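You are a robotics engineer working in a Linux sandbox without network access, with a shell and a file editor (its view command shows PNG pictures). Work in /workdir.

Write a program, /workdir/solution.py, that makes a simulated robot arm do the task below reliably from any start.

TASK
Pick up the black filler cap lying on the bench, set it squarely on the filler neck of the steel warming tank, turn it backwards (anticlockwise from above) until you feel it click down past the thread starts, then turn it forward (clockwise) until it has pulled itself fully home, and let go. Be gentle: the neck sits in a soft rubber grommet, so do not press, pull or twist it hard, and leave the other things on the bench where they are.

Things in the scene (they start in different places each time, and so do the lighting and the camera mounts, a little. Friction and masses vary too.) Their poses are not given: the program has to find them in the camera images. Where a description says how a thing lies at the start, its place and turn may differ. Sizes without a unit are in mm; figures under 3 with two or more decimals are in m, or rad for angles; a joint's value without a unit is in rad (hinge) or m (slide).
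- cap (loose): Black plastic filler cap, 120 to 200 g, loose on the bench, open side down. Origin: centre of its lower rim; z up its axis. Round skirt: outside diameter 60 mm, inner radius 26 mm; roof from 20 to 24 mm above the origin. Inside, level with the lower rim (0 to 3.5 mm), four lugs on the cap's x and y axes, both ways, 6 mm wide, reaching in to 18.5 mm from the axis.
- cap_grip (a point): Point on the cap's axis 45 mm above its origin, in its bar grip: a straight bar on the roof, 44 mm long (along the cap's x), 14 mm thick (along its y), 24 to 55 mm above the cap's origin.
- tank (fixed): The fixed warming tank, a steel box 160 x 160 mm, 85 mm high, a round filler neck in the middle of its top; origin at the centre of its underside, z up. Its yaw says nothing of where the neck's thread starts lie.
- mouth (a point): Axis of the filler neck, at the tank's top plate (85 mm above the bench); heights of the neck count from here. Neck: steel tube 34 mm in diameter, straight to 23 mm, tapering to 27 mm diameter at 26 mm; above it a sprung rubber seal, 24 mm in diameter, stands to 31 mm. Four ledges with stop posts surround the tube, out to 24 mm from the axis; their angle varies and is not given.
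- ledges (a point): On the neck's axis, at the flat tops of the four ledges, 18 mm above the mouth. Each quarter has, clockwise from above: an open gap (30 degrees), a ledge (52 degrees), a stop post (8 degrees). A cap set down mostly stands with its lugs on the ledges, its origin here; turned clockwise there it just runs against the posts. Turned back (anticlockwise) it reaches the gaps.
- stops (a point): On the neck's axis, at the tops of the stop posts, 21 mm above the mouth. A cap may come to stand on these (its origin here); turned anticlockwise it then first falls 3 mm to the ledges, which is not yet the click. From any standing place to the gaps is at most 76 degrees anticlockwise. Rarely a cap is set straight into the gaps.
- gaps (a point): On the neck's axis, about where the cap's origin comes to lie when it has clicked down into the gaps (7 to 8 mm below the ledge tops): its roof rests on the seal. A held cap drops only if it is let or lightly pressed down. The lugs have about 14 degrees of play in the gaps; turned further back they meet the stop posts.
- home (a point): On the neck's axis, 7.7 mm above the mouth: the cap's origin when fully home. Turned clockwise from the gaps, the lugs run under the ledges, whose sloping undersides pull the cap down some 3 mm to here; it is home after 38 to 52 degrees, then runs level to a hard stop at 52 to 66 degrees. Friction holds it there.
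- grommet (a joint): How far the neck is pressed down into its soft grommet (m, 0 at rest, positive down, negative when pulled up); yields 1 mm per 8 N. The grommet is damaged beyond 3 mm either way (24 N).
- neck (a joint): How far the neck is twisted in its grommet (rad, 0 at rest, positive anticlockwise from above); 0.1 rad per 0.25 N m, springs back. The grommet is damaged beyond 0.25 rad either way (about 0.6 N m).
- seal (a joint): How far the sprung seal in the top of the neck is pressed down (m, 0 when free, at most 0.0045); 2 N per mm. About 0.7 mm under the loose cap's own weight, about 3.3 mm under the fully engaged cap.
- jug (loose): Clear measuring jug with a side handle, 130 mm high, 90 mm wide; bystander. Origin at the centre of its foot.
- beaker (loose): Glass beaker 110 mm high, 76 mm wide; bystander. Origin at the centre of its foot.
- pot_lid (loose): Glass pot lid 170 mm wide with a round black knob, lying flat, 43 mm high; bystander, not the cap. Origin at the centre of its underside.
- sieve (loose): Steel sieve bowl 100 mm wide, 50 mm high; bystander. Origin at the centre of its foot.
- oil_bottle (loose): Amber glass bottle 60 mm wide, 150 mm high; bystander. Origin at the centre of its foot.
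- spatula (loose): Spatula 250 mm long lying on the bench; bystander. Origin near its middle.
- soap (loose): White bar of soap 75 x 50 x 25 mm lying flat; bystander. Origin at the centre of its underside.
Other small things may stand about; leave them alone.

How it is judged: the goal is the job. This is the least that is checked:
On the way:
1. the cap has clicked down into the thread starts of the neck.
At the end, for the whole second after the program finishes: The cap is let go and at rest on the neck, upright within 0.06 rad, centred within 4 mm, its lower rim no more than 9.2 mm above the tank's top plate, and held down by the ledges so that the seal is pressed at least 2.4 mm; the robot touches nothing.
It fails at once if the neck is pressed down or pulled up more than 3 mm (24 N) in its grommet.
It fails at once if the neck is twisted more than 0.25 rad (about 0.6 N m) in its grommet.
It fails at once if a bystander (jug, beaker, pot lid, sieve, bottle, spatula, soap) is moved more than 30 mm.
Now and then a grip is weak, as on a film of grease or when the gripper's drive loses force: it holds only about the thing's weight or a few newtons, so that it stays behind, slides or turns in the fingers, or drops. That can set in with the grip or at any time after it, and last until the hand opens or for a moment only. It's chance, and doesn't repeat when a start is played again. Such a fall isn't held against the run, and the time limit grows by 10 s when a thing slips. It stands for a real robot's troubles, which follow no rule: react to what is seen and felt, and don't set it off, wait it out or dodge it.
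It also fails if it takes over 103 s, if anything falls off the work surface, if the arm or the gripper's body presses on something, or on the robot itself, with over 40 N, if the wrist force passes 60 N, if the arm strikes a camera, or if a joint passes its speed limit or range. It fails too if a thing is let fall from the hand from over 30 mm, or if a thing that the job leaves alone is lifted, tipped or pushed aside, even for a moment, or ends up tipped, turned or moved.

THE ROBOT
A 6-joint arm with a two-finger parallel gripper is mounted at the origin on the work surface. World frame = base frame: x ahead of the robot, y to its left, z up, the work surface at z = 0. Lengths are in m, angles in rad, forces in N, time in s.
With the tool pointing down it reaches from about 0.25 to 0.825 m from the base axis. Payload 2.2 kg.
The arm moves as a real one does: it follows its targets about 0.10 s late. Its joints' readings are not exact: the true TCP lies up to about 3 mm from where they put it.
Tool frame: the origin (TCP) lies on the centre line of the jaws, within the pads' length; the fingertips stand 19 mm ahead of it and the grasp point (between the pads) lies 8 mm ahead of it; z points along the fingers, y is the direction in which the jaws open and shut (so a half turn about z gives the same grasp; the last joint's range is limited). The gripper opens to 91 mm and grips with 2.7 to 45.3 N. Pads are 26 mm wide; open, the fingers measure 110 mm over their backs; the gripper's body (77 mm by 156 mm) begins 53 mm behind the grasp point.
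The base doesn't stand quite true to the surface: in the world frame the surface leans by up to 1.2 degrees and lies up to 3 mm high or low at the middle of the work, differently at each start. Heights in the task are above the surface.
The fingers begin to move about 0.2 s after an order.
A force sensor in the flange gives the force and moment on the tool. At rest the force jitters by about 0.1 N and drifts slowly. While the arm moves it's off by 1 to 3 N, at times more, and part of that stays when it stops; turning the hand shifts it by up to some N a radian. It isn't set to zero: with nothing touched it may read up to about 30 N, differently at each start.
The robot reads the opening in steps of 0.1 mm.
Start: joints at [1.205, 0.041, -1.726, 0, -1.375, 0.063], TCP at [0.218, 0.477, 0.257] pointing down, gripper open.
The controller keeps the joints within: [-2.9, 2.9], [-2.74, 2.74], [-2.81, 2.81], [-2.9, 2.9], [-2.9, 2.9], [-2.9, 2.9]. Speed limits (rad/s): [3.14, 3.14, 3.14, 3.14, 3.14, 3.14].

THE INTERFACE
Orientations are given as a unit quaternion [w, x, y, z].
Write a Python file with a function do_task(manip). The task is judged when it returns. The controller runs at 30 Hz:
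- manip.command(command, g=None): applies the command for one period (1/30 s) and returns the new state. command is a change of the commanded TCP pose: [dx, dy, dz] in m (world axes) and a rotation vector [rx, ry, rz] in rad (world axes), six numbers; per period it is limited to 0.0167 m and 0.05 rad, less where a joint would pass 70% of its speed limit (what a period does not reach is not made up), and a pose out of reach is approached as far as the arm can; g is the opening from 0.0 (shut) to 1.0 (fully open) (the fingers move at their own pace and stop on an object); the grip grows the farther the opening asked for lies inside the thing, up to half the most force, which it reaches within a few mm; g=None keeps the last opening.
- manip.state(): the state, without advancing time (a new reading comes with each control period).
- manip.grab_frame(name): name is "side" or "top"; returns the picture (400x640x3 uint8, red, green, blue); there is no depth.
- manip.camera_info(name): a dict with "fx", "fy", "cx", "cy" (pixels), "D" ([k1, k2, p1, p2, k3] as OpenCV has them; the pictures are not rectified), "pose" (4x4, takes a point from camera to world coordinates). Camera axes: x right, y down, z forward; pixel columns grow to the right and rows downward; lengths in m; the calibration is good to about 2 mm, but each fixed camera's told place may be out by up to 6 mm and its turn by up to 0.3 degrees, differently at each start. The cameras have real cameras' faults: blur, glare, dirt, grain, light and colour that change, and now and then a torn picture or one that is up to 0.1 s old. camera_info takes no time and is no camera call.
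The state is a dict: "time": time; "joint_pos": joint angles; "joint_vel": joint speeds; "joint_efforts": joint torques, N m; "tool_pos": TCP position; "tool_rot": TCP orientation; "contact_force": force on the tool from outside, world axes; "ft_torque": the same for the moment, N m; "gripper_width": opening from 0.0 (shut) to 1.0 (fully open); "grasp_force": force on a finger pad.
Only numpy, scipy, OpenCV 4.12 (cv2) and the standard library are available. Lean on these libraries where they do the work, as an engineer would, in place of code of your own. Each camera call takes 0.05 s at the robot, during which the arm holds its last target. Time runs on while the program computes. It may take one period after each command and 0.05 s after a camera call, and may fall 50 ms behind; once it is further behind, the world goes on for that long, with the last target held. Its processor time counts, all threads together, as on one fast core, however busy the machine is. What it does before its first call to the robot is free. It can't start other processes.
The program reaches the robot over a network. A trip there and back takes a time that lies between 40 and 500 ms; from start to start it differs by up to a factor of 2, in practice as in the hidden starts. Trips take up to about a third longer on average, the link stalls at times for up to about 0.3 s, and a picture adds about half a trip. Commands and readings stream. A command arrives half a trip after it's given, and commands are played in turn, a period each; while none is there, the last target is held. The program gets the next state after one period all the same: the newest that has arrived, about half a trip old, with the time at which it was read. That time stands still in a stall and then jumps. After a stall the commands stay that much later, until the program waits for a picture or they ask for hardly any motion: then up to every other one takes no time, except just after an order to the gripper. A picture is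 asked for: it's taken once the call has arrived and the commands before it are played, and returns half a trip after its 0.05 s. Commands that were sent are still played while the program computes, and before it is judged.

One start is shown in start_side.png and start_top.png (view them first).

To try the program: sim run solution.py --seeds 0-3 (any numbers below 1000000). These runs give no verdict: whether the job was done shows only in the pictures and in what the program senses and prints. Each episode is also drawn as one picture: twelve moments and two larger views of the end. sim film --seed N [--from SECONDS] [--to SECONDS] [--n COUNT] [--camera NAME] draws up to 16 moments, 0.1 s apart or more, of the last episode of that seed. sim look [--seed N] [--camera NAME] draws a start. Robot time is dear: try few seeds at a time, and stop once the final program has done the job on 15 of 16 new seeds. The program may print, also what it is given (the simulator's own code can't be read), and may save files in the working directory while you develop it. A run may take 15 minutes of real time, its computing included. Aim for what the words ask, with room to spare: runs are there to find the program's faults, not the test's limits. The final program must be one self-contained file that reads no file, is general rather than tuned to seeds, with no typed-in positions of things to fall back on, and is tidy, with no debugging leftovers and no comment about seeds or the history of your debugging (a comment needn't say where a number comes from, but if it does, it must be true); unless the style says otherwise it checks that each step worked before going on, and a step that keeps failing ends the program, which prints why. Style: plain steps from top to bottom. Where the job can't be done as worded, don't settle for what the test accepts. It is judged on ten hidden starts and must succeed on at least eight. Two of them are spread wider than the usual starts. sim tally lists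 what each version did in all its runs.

View /workdir/start_side.png

View /workdir/start_top.png

```bash
cd /workdir; ls -la; sim --help; sim run --help; sim look --help; sim film --help; nproc; python3 -V
```

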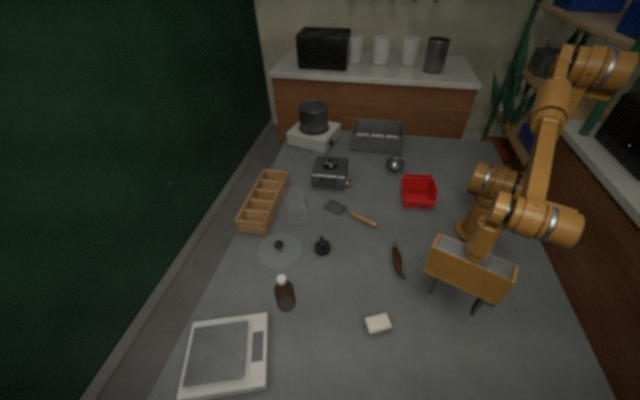

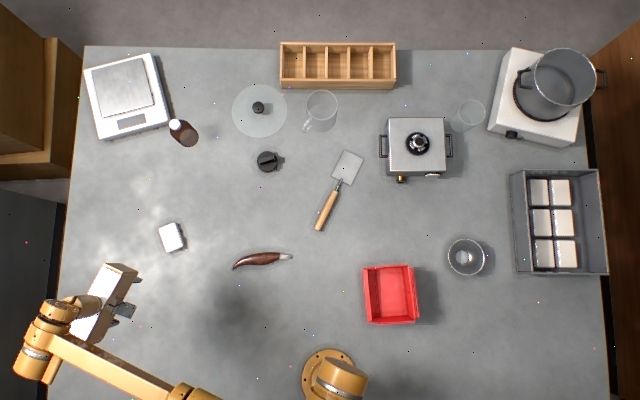

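```text
total 620
drwxr-xr-x  3 agent agent   4096 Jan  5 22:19 .
drwxr-xr-x 23 root  root    4096 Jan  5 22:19 ..
drwxr-xr-x  2 agent agent   4096 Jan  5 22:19 pics
-rw-r--r--  1 agent agent 311013 Jan  1  1970 start_side.png
-rw-r--r--  1 agent agent 308016 Jan  1  1970 start_top.png
usage: sim [-h] {run,look,film,tally} ...

positional arguments:
  {run,look,film,tally}

options:
  -h, --help            show this help message and exit
usage: sim run [-h] [--seeds SEEDS] [--film] program

positional arguments:
  program

options:
  -h, --help     show this help message and exit
  --seeds SEEDS
  --film
usage: sim look [-h] [--seed SEED] [--camera CAMERA]

options:
  -h, --help       show this help message and exit
  --seed SEED
  --camera CAMERA
usage: sim film [-h] [--seed SEED] [--from START] [--to STOP] [--n N]
                [--camera CAMERA]

options:
  -h, --help       show this help message and exit
  --seed SEED
  --from START
  --to STOP
  --n N
  --camera CAMERA
4
Python 3.13.15
```

```bash
cd /workdir; for s in 0 1 2 3; do sim look --seed $s; done; ls pics; sim tally; python3 -c "import matplotlib; print(1)"; pip list 2>/dev/null
```

```text
picture: /workdir/pics/look_1.png
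picture: /workdir/pics/look_2.png
picture: /workdir/pics/look_3.png
picture: /workdir/pics/look_4.png
look_1.png
look_2.png
look_3.png
look_4.png
no runs yet
Traceback (most recent call last):
  File "<string>", line 1, in <module>
    import matplotlib; print(1)
    ^^^^^^^^^^^^^^^^^
ModuleNotFoundError: No module named 'matplotlib'
```

View /workdir/pics/look_1.png

View /workdir/pics/look_2.png

View /workdir/pics/look_3.png

View /workdir/pics/look_4.png

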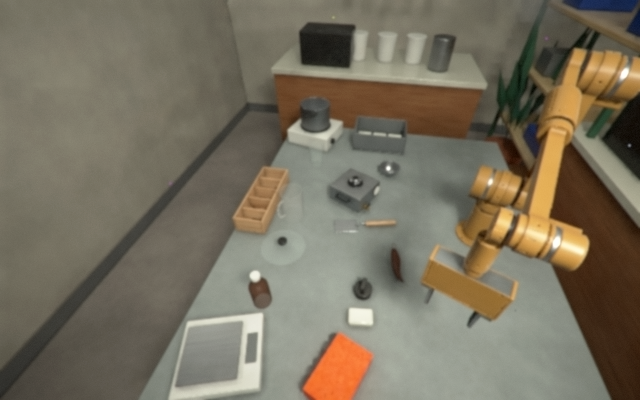

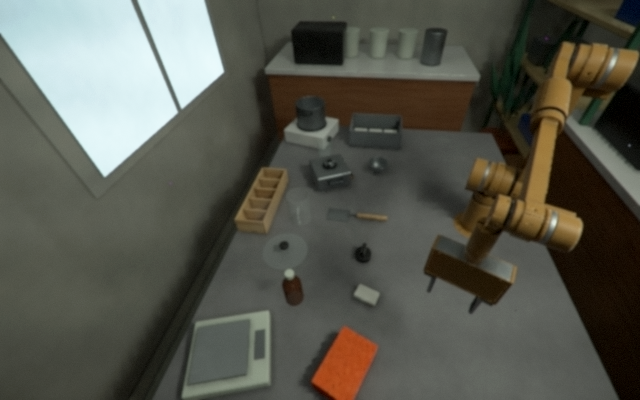

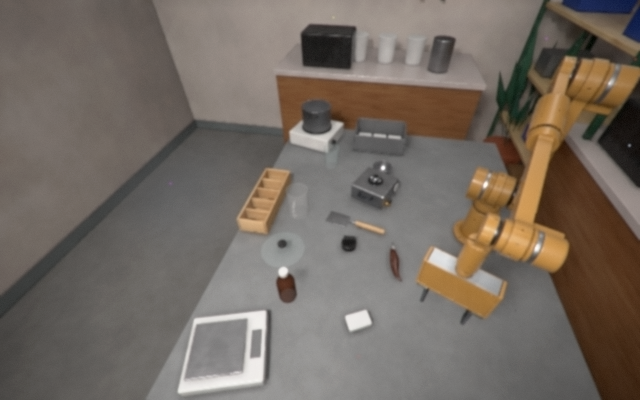

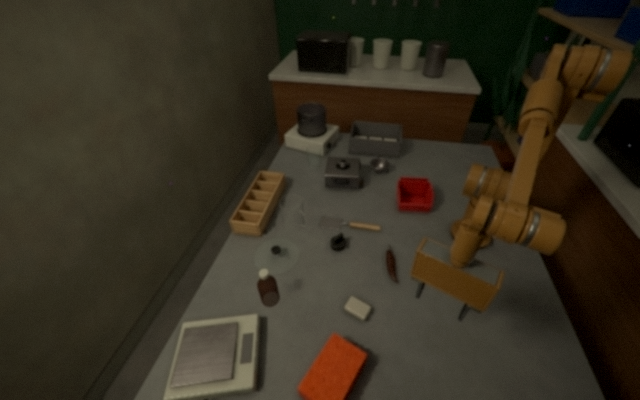

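```bash
cd /workdir; mkdir -p data; cat > collect.py <<'E'
import numpy as np, pickle, glob, time
def do_task(manip):
    d={'info':{n:manip.camera_info(n) for n in ('top','side')},'top':[],'side':[]}
    s=manip.state(); d['state']=s
    ts=[s['time']]
    for i in range(4):
        for n in ('top','side'):
            d[n].append(manip.grab_frame(n)); ts.append(manip.state()['time'])
    key='%06d'%int(abs(d['info']['top']['pose'][0][3])*1e6%1e6)
    pickle.dump(d,open('/workdir/data/c_%s.pkl'%key,'wb'))
    print('KEY',key,np.round(ts,2)); print(s); print(d['info'])
E
sim run collect.py --seeds 0-11 > c.log; head -40 c.log; grep -E "KEY|seed" c.log; ls data pics
```

```text
seed 0: ran (3.16 s)
  peaks (forces smoothed over 0.04 s; joint_speed as a share of its limit): {'wrist_N': 0.01, 'joint_speed': 0.0}
  printed:
    KEY 282237 [0.   0.18 0.41 0.64 0.88 1.11 1.34 1.57 1.8 ]
    {'time': 0.0, 'joint_pos': array([ 1.20459876e+00,  4.16317362e-02, -1.72704508e+00,  1.34610689e-04,
           -1.37458711e+00,  6.25869557e-02]), 'joint_vel': array([ 4.86649058e-04, -3.18873786e-04, -8.36205195e-04, -4.51022087e-04,
           -1.14233234e-03, -8.62944758e-06]), 'joint_efforts': array([-4.24933846e-02, -1.39087552e+01,  1.27174990e+01, -4.62430544e-01,
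           -3.73787332e-02,  1.97121309e-03]), 'tool_pos': array([0.21811134, 0.47713539, 0.2566445 ]), 'tool_rot': array([ 4.41544196e-04,  8.41364559e-01,  5.40467369e-01, -7.12524449e-04]), 'contact_force': array([  3.6980653 ,   6.42033451, -10.71021356]), 'ft_torque': array([ 0.15286306, -0.20678003, -0.07028812]), 'grasp_force': 0.0, 'gripper_width': 0.9992991677617171}
    {'top': {'fx': 492.4, 'fy': 492.4, 'cx': 318.6, 'cy': 160.5, 'D': array([ 0.16, -0.22,  0.  ,  0.  ,  0.  ]), 'pose': array([[-0.02272823, -0.97871574,  0.20395815,  0.28223776],
           [-0.9996534 ,  0.02495933,  0.00837297,  0.00406557],
           [-0.01328542, -0.20369715, -0.9789438 ,  1.43587862],
           [ 0.        ,  0.        ,  0.        ,  1.        ]])}, 'side': {'fx': 289.3555555555556, 'fy': 289.3555555555556, 'cx': 334.23333333333335, 'cy': 202.5888888888889, 'D': array([0., 0., 0., 0., 0.]), 'pose': array([[-0.98520877, -0.12865763,  0.11318519,  0.43392176],
           [-0.17078515,  0.68325203, -0.70992894,  0.82886408],
           [ 0.01400377, -0.71875857, -0.69511871,  0.8831186 ],
           [ 0.        ,  0.        ,  0.        ,  1.        ]])}}
seed 1: ran (3.99 s)
  peaks (forces smoothed over 0.04 s; joint_speed as a share of its limit): {'wrist_N': 0.02, 'joint_speed': 0.0}
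  printed:
    KEY 288367 [0.   0.23 0.57 0.91 1.27 1.61 1.93 2.27 2.59]
    {'time': 0.0, 'joint_pos': array([ 1.20461957e+00,  4.16251144e-02, -1.72705963e+00,  1.34549470e-04,
           -1.37459620e+00,  6.26031133e-02]), 'joint_vel': array([-6.55783717e-05,  3.29009750e-04, -6.64079430e-04,  3.45583613e-05,
            2.09506019e-03,  8.49899411e-04]), 'joint_efforts': array([-2.26863706e-01, -1.36054276e+01,  1.27934305e+01, -4.81506885e-01,
           -4.74035750e-03,  4.57579178e-03]), 'tool_pos': array([0.21809849, 0.47713228, 0.25664059]), 'tool_rot': array([ 4.46616911e-04,  8.41363292e-01,  5.40469328e-01, -7.19352514e-04]), 'contact_force': array([ 0.76619735, -6.61076125, -2.77499596]), 'ft_torque': array([-0.06077437,  0.03196132, -0.07879438]), 'grasp_force': 0.0, 'gripper_width': 0.9992991677617171}
    {'top': {'fx': 492.4, 'fy': 492.4, 'cx': 318.6, 'cy': 160.5, 'D': array([ 0.16, -0.22,  0.  ,  0.  ,  0.  ]), 'pose': array([[-3.72439123e-02, -9.80202020e-01,  1.94465656e-01,
             2.88367115e-01],
           [-9.99276348e-01,  3.80350832e-02,  3.34787520e-04,
             3.22194912e-02],
           [-7.72467681e-03, -1.94312462e-01, -9.80909270e-01,
             1.45883242e+00],
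           [ 0.00000000e+00,  0.00000000e+00,  0.00000000e+00,
             1.00000000e+00]])}, 'side': {'fx': 289.3555555555556, 'fy': 289.3555555555556, 'cx': 334.23333333333335, 'cy': 202.5888888888889, 'D': array([0., 0., 0., 0., 0.]), 'pose': array([[-0.99051142, -0.09618862,  0.09815742,  0.44786608],
           [-0.13742416,  0.68639905, -0.7141225 ,  0.85394532],
           [ 0.0013153 , -0.72083569, -0.69310474,  0.88670857],
           [ 0.        ,  0.        ,  0.        ,  1.        ]])}}
seed 2: ran (3.53 s)
  peaks (forces smoothed over 0.04 s; joint_speed as a share of its limit): {'wrist_N': 0.01, 'joint_speed': 0.0}
  printed:
    KEY 270530 [0.   0.2  0.48 0.77 1.03 1.3  1.57 1.84 2.15]
    {'time': 0.0, 'joint_pos': array([ 1.20460933e+00,  4.16406745e-02, -1.72704840e+00,  1.32842293e-04,
           -1.37458974e+00,  6.26079298e-02]), 'joint_vel': array([-0.00028763, -0.00044444,  0.00090263,  0.00025527, -0.00097582,
seed 0: ran (3.16 s)
    KEY 282237 [0.   0.18 0.41 0.64 0.88 1.11 1.34 1.57 1.8 ]
seed 1: ran (3.99 s)
    KEY 288367 [0.   0.23 0.57 0.91 1.27 1.61 1.93 2.27 2.59]
seed 2: ran (3.53 s)
    KEY 270530 [0.   0.2  0.48 0.77 1.03 1.3  1.57 1.84 2.15]
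seed 3: ran (3.21 s)
    KEY 259775 [0.   0.17 0.41 0.64 0.88 1.11 1.35 1.6  1.84]
seed 4: ran (3.58 s)
    KEY 282461 [0.   0.21 0.48 0.77 1.07 1.35 1.63 1.91 2.2 ]
seed 5: ran (3.77 s)
    KEY 274722 [0.   0.22 0.52 0.83 1.16 1.46 1.76 2.08 2.38]
seed 6: ran (4.3 s)
    KEY 322033 [0.   0.27 0.63 0.95 1.43 1.81 2.17 2.54 2.9 ]
seed 7: ran (4.3 s)
    KEY 247563 [0.   0.27 0.63 1.   1.27 1.76 2.13 2.52 2.9 ]
seed 8: ran (3.2 s)
    KEY 306287 [0.   0.19 0.42 0.65 0.88 1.13 1.38 1.6  1.83]
seed 9: ran (3.58 s)
    KEY 294240 [0.   0.22 0.5  0.78 1.08 1.35 1.63 1.91 2.19]
seed 10: ran (3.68 s)
    KEY 320990 [0.   0.22 0.53 0.83 1.14 1.42 1.72 2.02 2.3 ]
seed 11: ran (3.23 s)
    KEY 259831 [0.   0.19 0.42 0.67 0.92 1.17 1.4  1.63 1.87]
data:
c_247563.pkl
c_259775.pkl
c_259831.pkl
c_270530.pkl
c_274722.pkl
c_282237.pkl
c_282461.pkl
c_288367.pkl
c_294240.pkl
c_306287.pkl
c_320990.pkl
c_322033.pkl

pics:
look_1.png
look_2.png
look_3.png
look_4.png
```

```bash
cd /workdir; i=0; for k in $(grep KEY c.log | awk '{print $2}'); do mv data/c_$k.pkl data/s$i.pkl; i=$((i+1)); done; tail -5 c.log
cat > v1.py <<'E'
import pickle,numpy as np,cv2
ims=[]
for i in range(12):
    d=pickle.load(open(f'data/s{i}.pkl','rb'))
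    ims.append(d['top'][0][...,::-1])
for k in range(2):
    cv2.imwrite(f'pics/t{k}.png',np.vstack([np.hstack(ims[6*k+2*j:6*k+2*j+2]) for j in range(3)]))
E
python3 v1.py
```

View /workdir/pics/t0.png

View /workdir/pics/t1.png

```text
           [ 0.        ,  0.        ,  0.        ,  1.        ]])}, 'side': {'fx': 289.3555555555556, 'fy': 289.3555555555556, 'cx': 334.23333333333335, 'cy': 202.5888888888889, 'D': array([0., 0., 0., 0., 0.]), 'pose': array([[-0.99199275, -0.08380664,  0.09448188,  0.4333046 ],
           [-0.1260261 ,  0.70564022, -0.69727276,  0.84252638],
           [-0.00823413, -0.70359671, -0.71055181,  0.90503773],
           [ 0.        ,  0.        ,  0.        ,  1.        ]])}}
12 run
```

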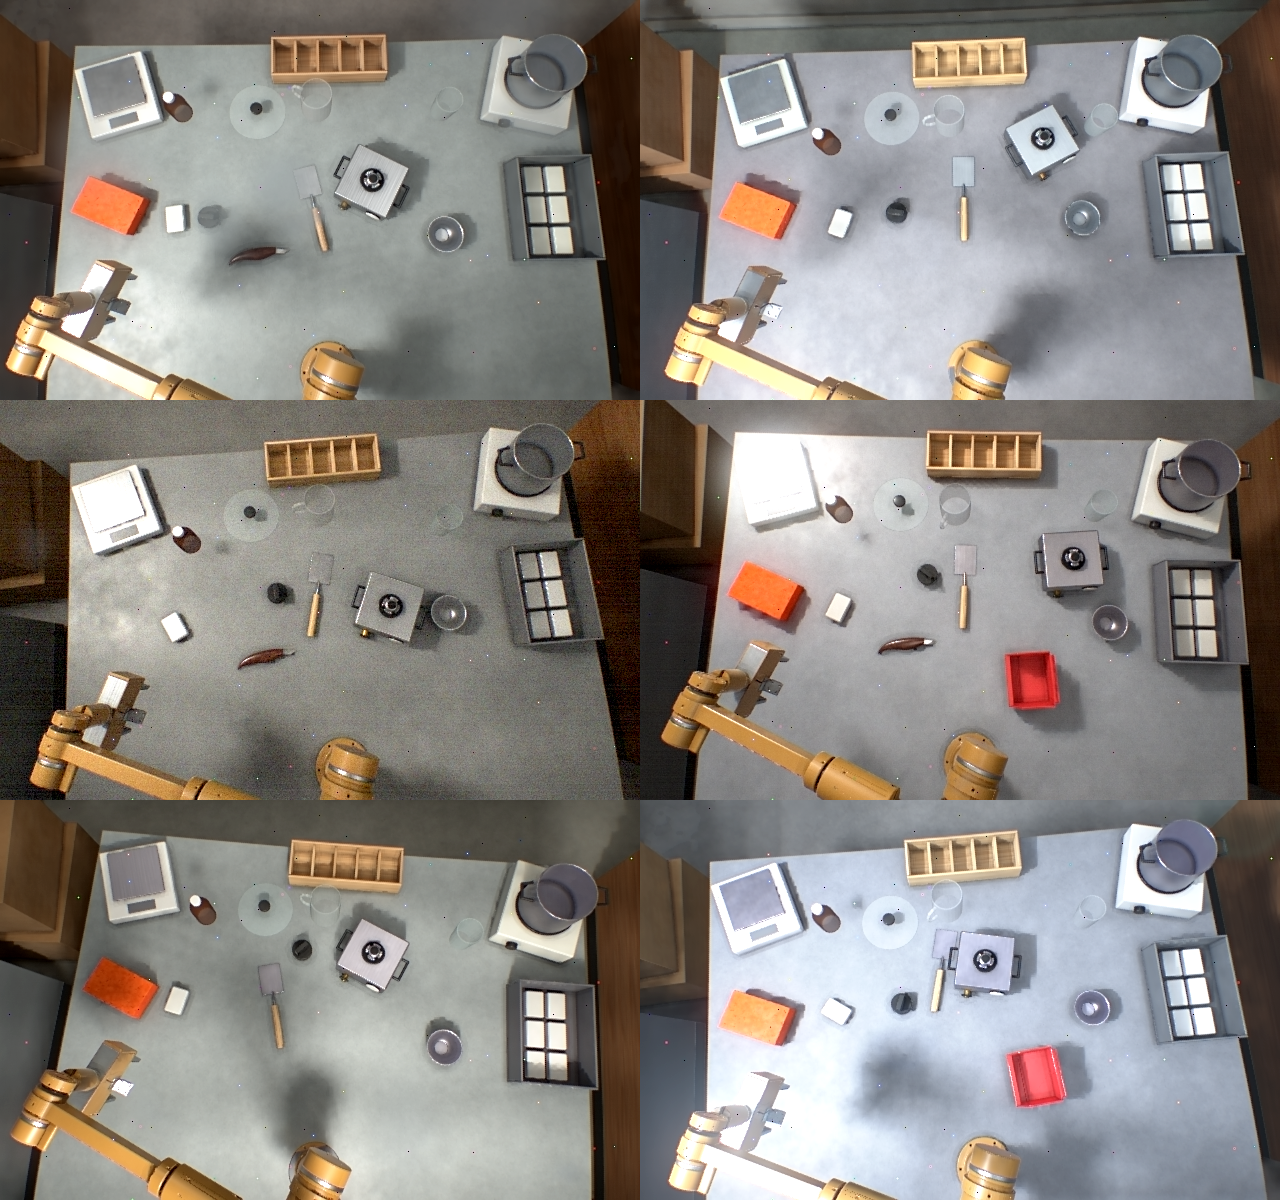

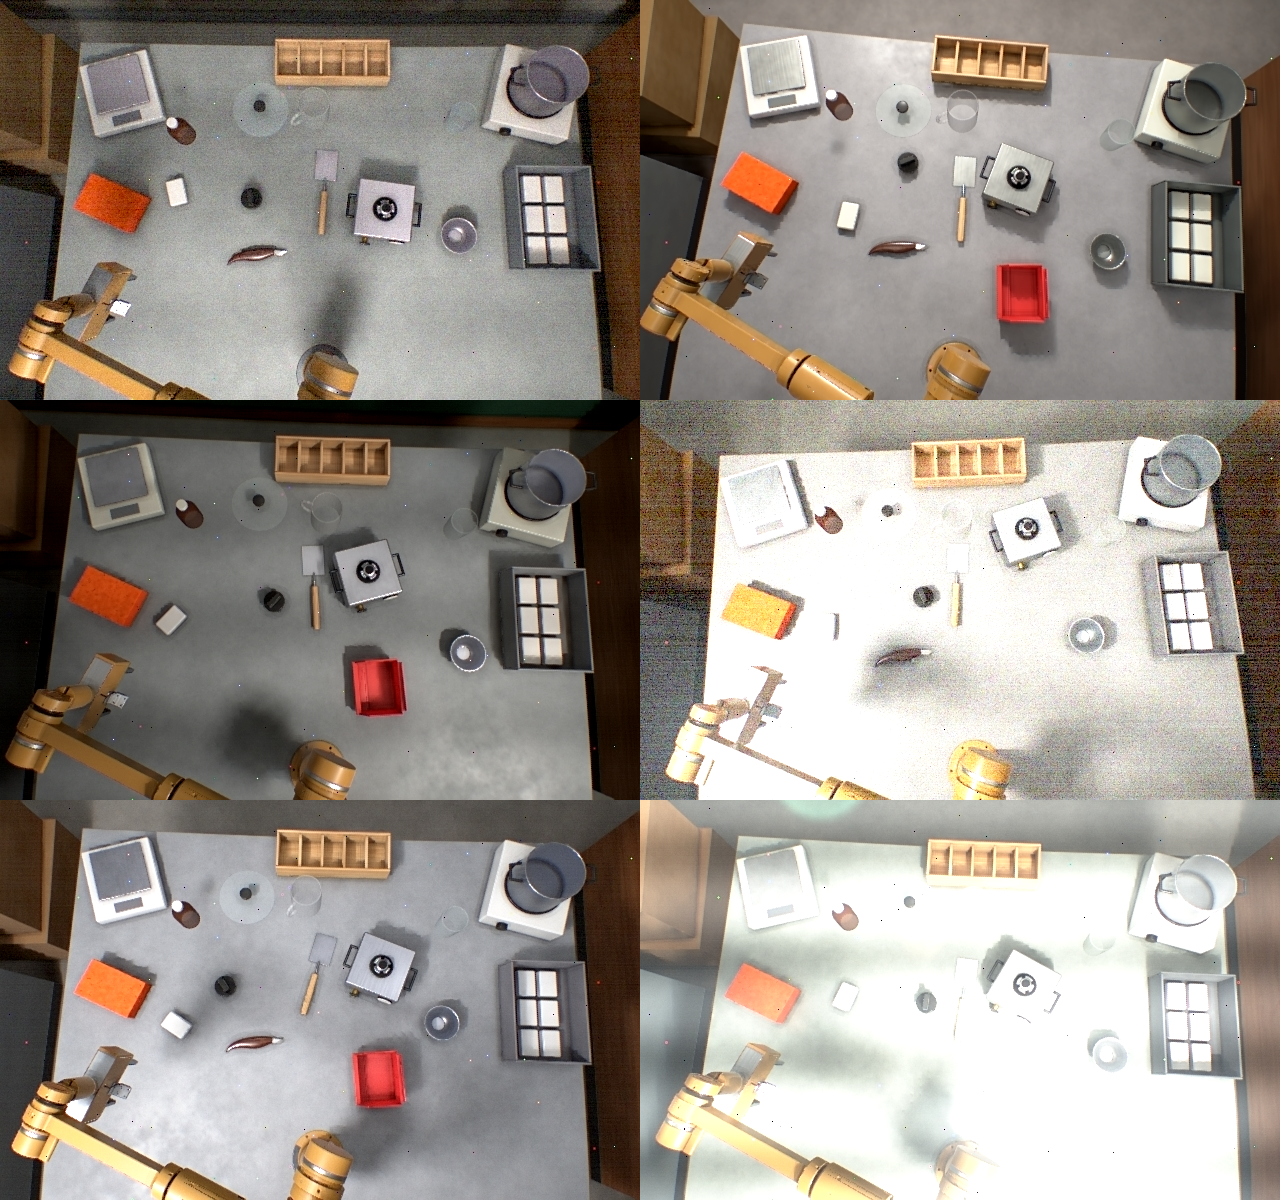

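```bash
cd /workdir; cat > v2.py <<'E'
import pickle,numpy as np,cv2
cap=[(209,216),(257,211),(277,193),(288,175),(302,148),(263,202),(251,197),(268,162),(274,200),(283,196),(225,186),(286,200)]
neck=[(372,179),(402,138),(391,204),(434,157),(375,152),(346,160),(385,208),(379,176),(368,171),(387,128),(381,165),(384,184)]
def back(I,uv,z):
    K=np.array([[I['fx'],0,I['cx']],[0,I['fy'],I['cy']],[0,0,1]])
    n=cv2.undistortPoints(np.array([[uv]],float),K,I['D'])[0,0]
    d=I['pose'][:3,:3]@np.r_[n,1];o=I['pose'][:3,3]
    return o+d*(z-o[2])/d[2]
def proj(I,p):
    K=np.array([[I['fx'],0,I['cx']],[0,I['fy'],I['cy']],[0,0,1]])
    q=(p-I['pose'][:3,3])@I['pose'][:3,:3]
    return cv2.projectPoints(q[None],np.zeros(3),np.zeros(3),K,I['D'])[0][0,0]
if __name__=='__main__':
  rows=[]
  for i in range(12):
    d=pickle.load(open(f'data/s{i}.pkl','rb'))
    r=[]
    for uv,z in((cap[i],.025),(neck[i],.09)):
        p=back(d['info']['top'],uv,z);print(i,p.round(3),end=' ')
        for n in('top','side'):
            im=np.mean(d[n],0).astype(np.float32)
            c=cv2.getRectSubPix(im,(41,41),tuple(np.round(proj(d['info'][n],p))))
            c=cv2.resize(c,(200,200),interpolation=cv2.INTER_CUBIC)
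            c=np.clip((c-c.min())/(c.max()-c.min()),0,1)**.7*255
            r.append(c[...,::-1])
    print([round(x.mean()) for x in d['top']],[round(x.mean()) for x in d['side']])
    rows.append(np.hstack(r))
  cv2.imwrite('pics/z.png',np.hstack([np.vstack(rows[:6]),np.vstack(rows[6:])]))
E
python3 v2.py
```

View /workdir/pics/z.png

```text
0 [0.423 0.331 0.025] 0 [ 0.507 -0.131  0.09 ] [127, 126, 127, 126] [109, 109, 109, 109]
1 [0.43  0.217 0.025] 1 [ 0.616 -0.207  0.09 ] [145, 152, 148, 148] [84, 84, 84, 84]
2 [0.494 0.147 0.025] 2 [ 0.425 -0.172  0.09 ] [113, 112, 113, 112] [107, 107, 107, 107]
3 [0.508 0.131 0.025] 3 [ 0.557 -0.282  0.09 ] [127, 125, 125, 125] [45, 45, 45, 45]
4 [0.61  0.089 0.025] 4 [ 0.6   -0.123  0.09 ] [127, 123, 123, 120] [41, 41, 41, 40]
5 [0.459 0.19  0.025] 5 [ 0.546 -0.058  0.09 ] [165, 165, 165, 165] [158, 158, 158, 158]
6 [0.47  0.208 0.025] 6 [ 0.437 -0.171  0.09 ] [122, 122, 121, 122] [82, 81, 81, 81]
7 [0.554 0.189 0.025] 7 [ 0.53  -0.132  0.09 ] [130, 130, 130, 129] [133, 133, 133, 133]
8 [0.454 0.135 0.025] 8 [ 0.536 -0.129  0.09 ] [85, 85, 85, 84] [105, 106, 105, 105]
9 [0.483 0.132 0.025] 9 [ 0.659 -0.176  0.09 ] [191, 190, 194, 191] [102, 102, 102, 102]
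10 [0.47  0.286 0.025] 10 [ 0.534 -0.163  0.09 ] [137, 137, 137, 137] [49, 49, 49, 49]
11 [0.446 0.128 0.025] 11 [ 0.497 -0.148  0.09 ] [211, 215, 215, 215] [90, 90, 92, 90]
[ WARN:0@0.234] global loadsave.cpp:1063 imwrite_ Unsupported depth image for selected encoder is fallbacked to CV_8U.
```

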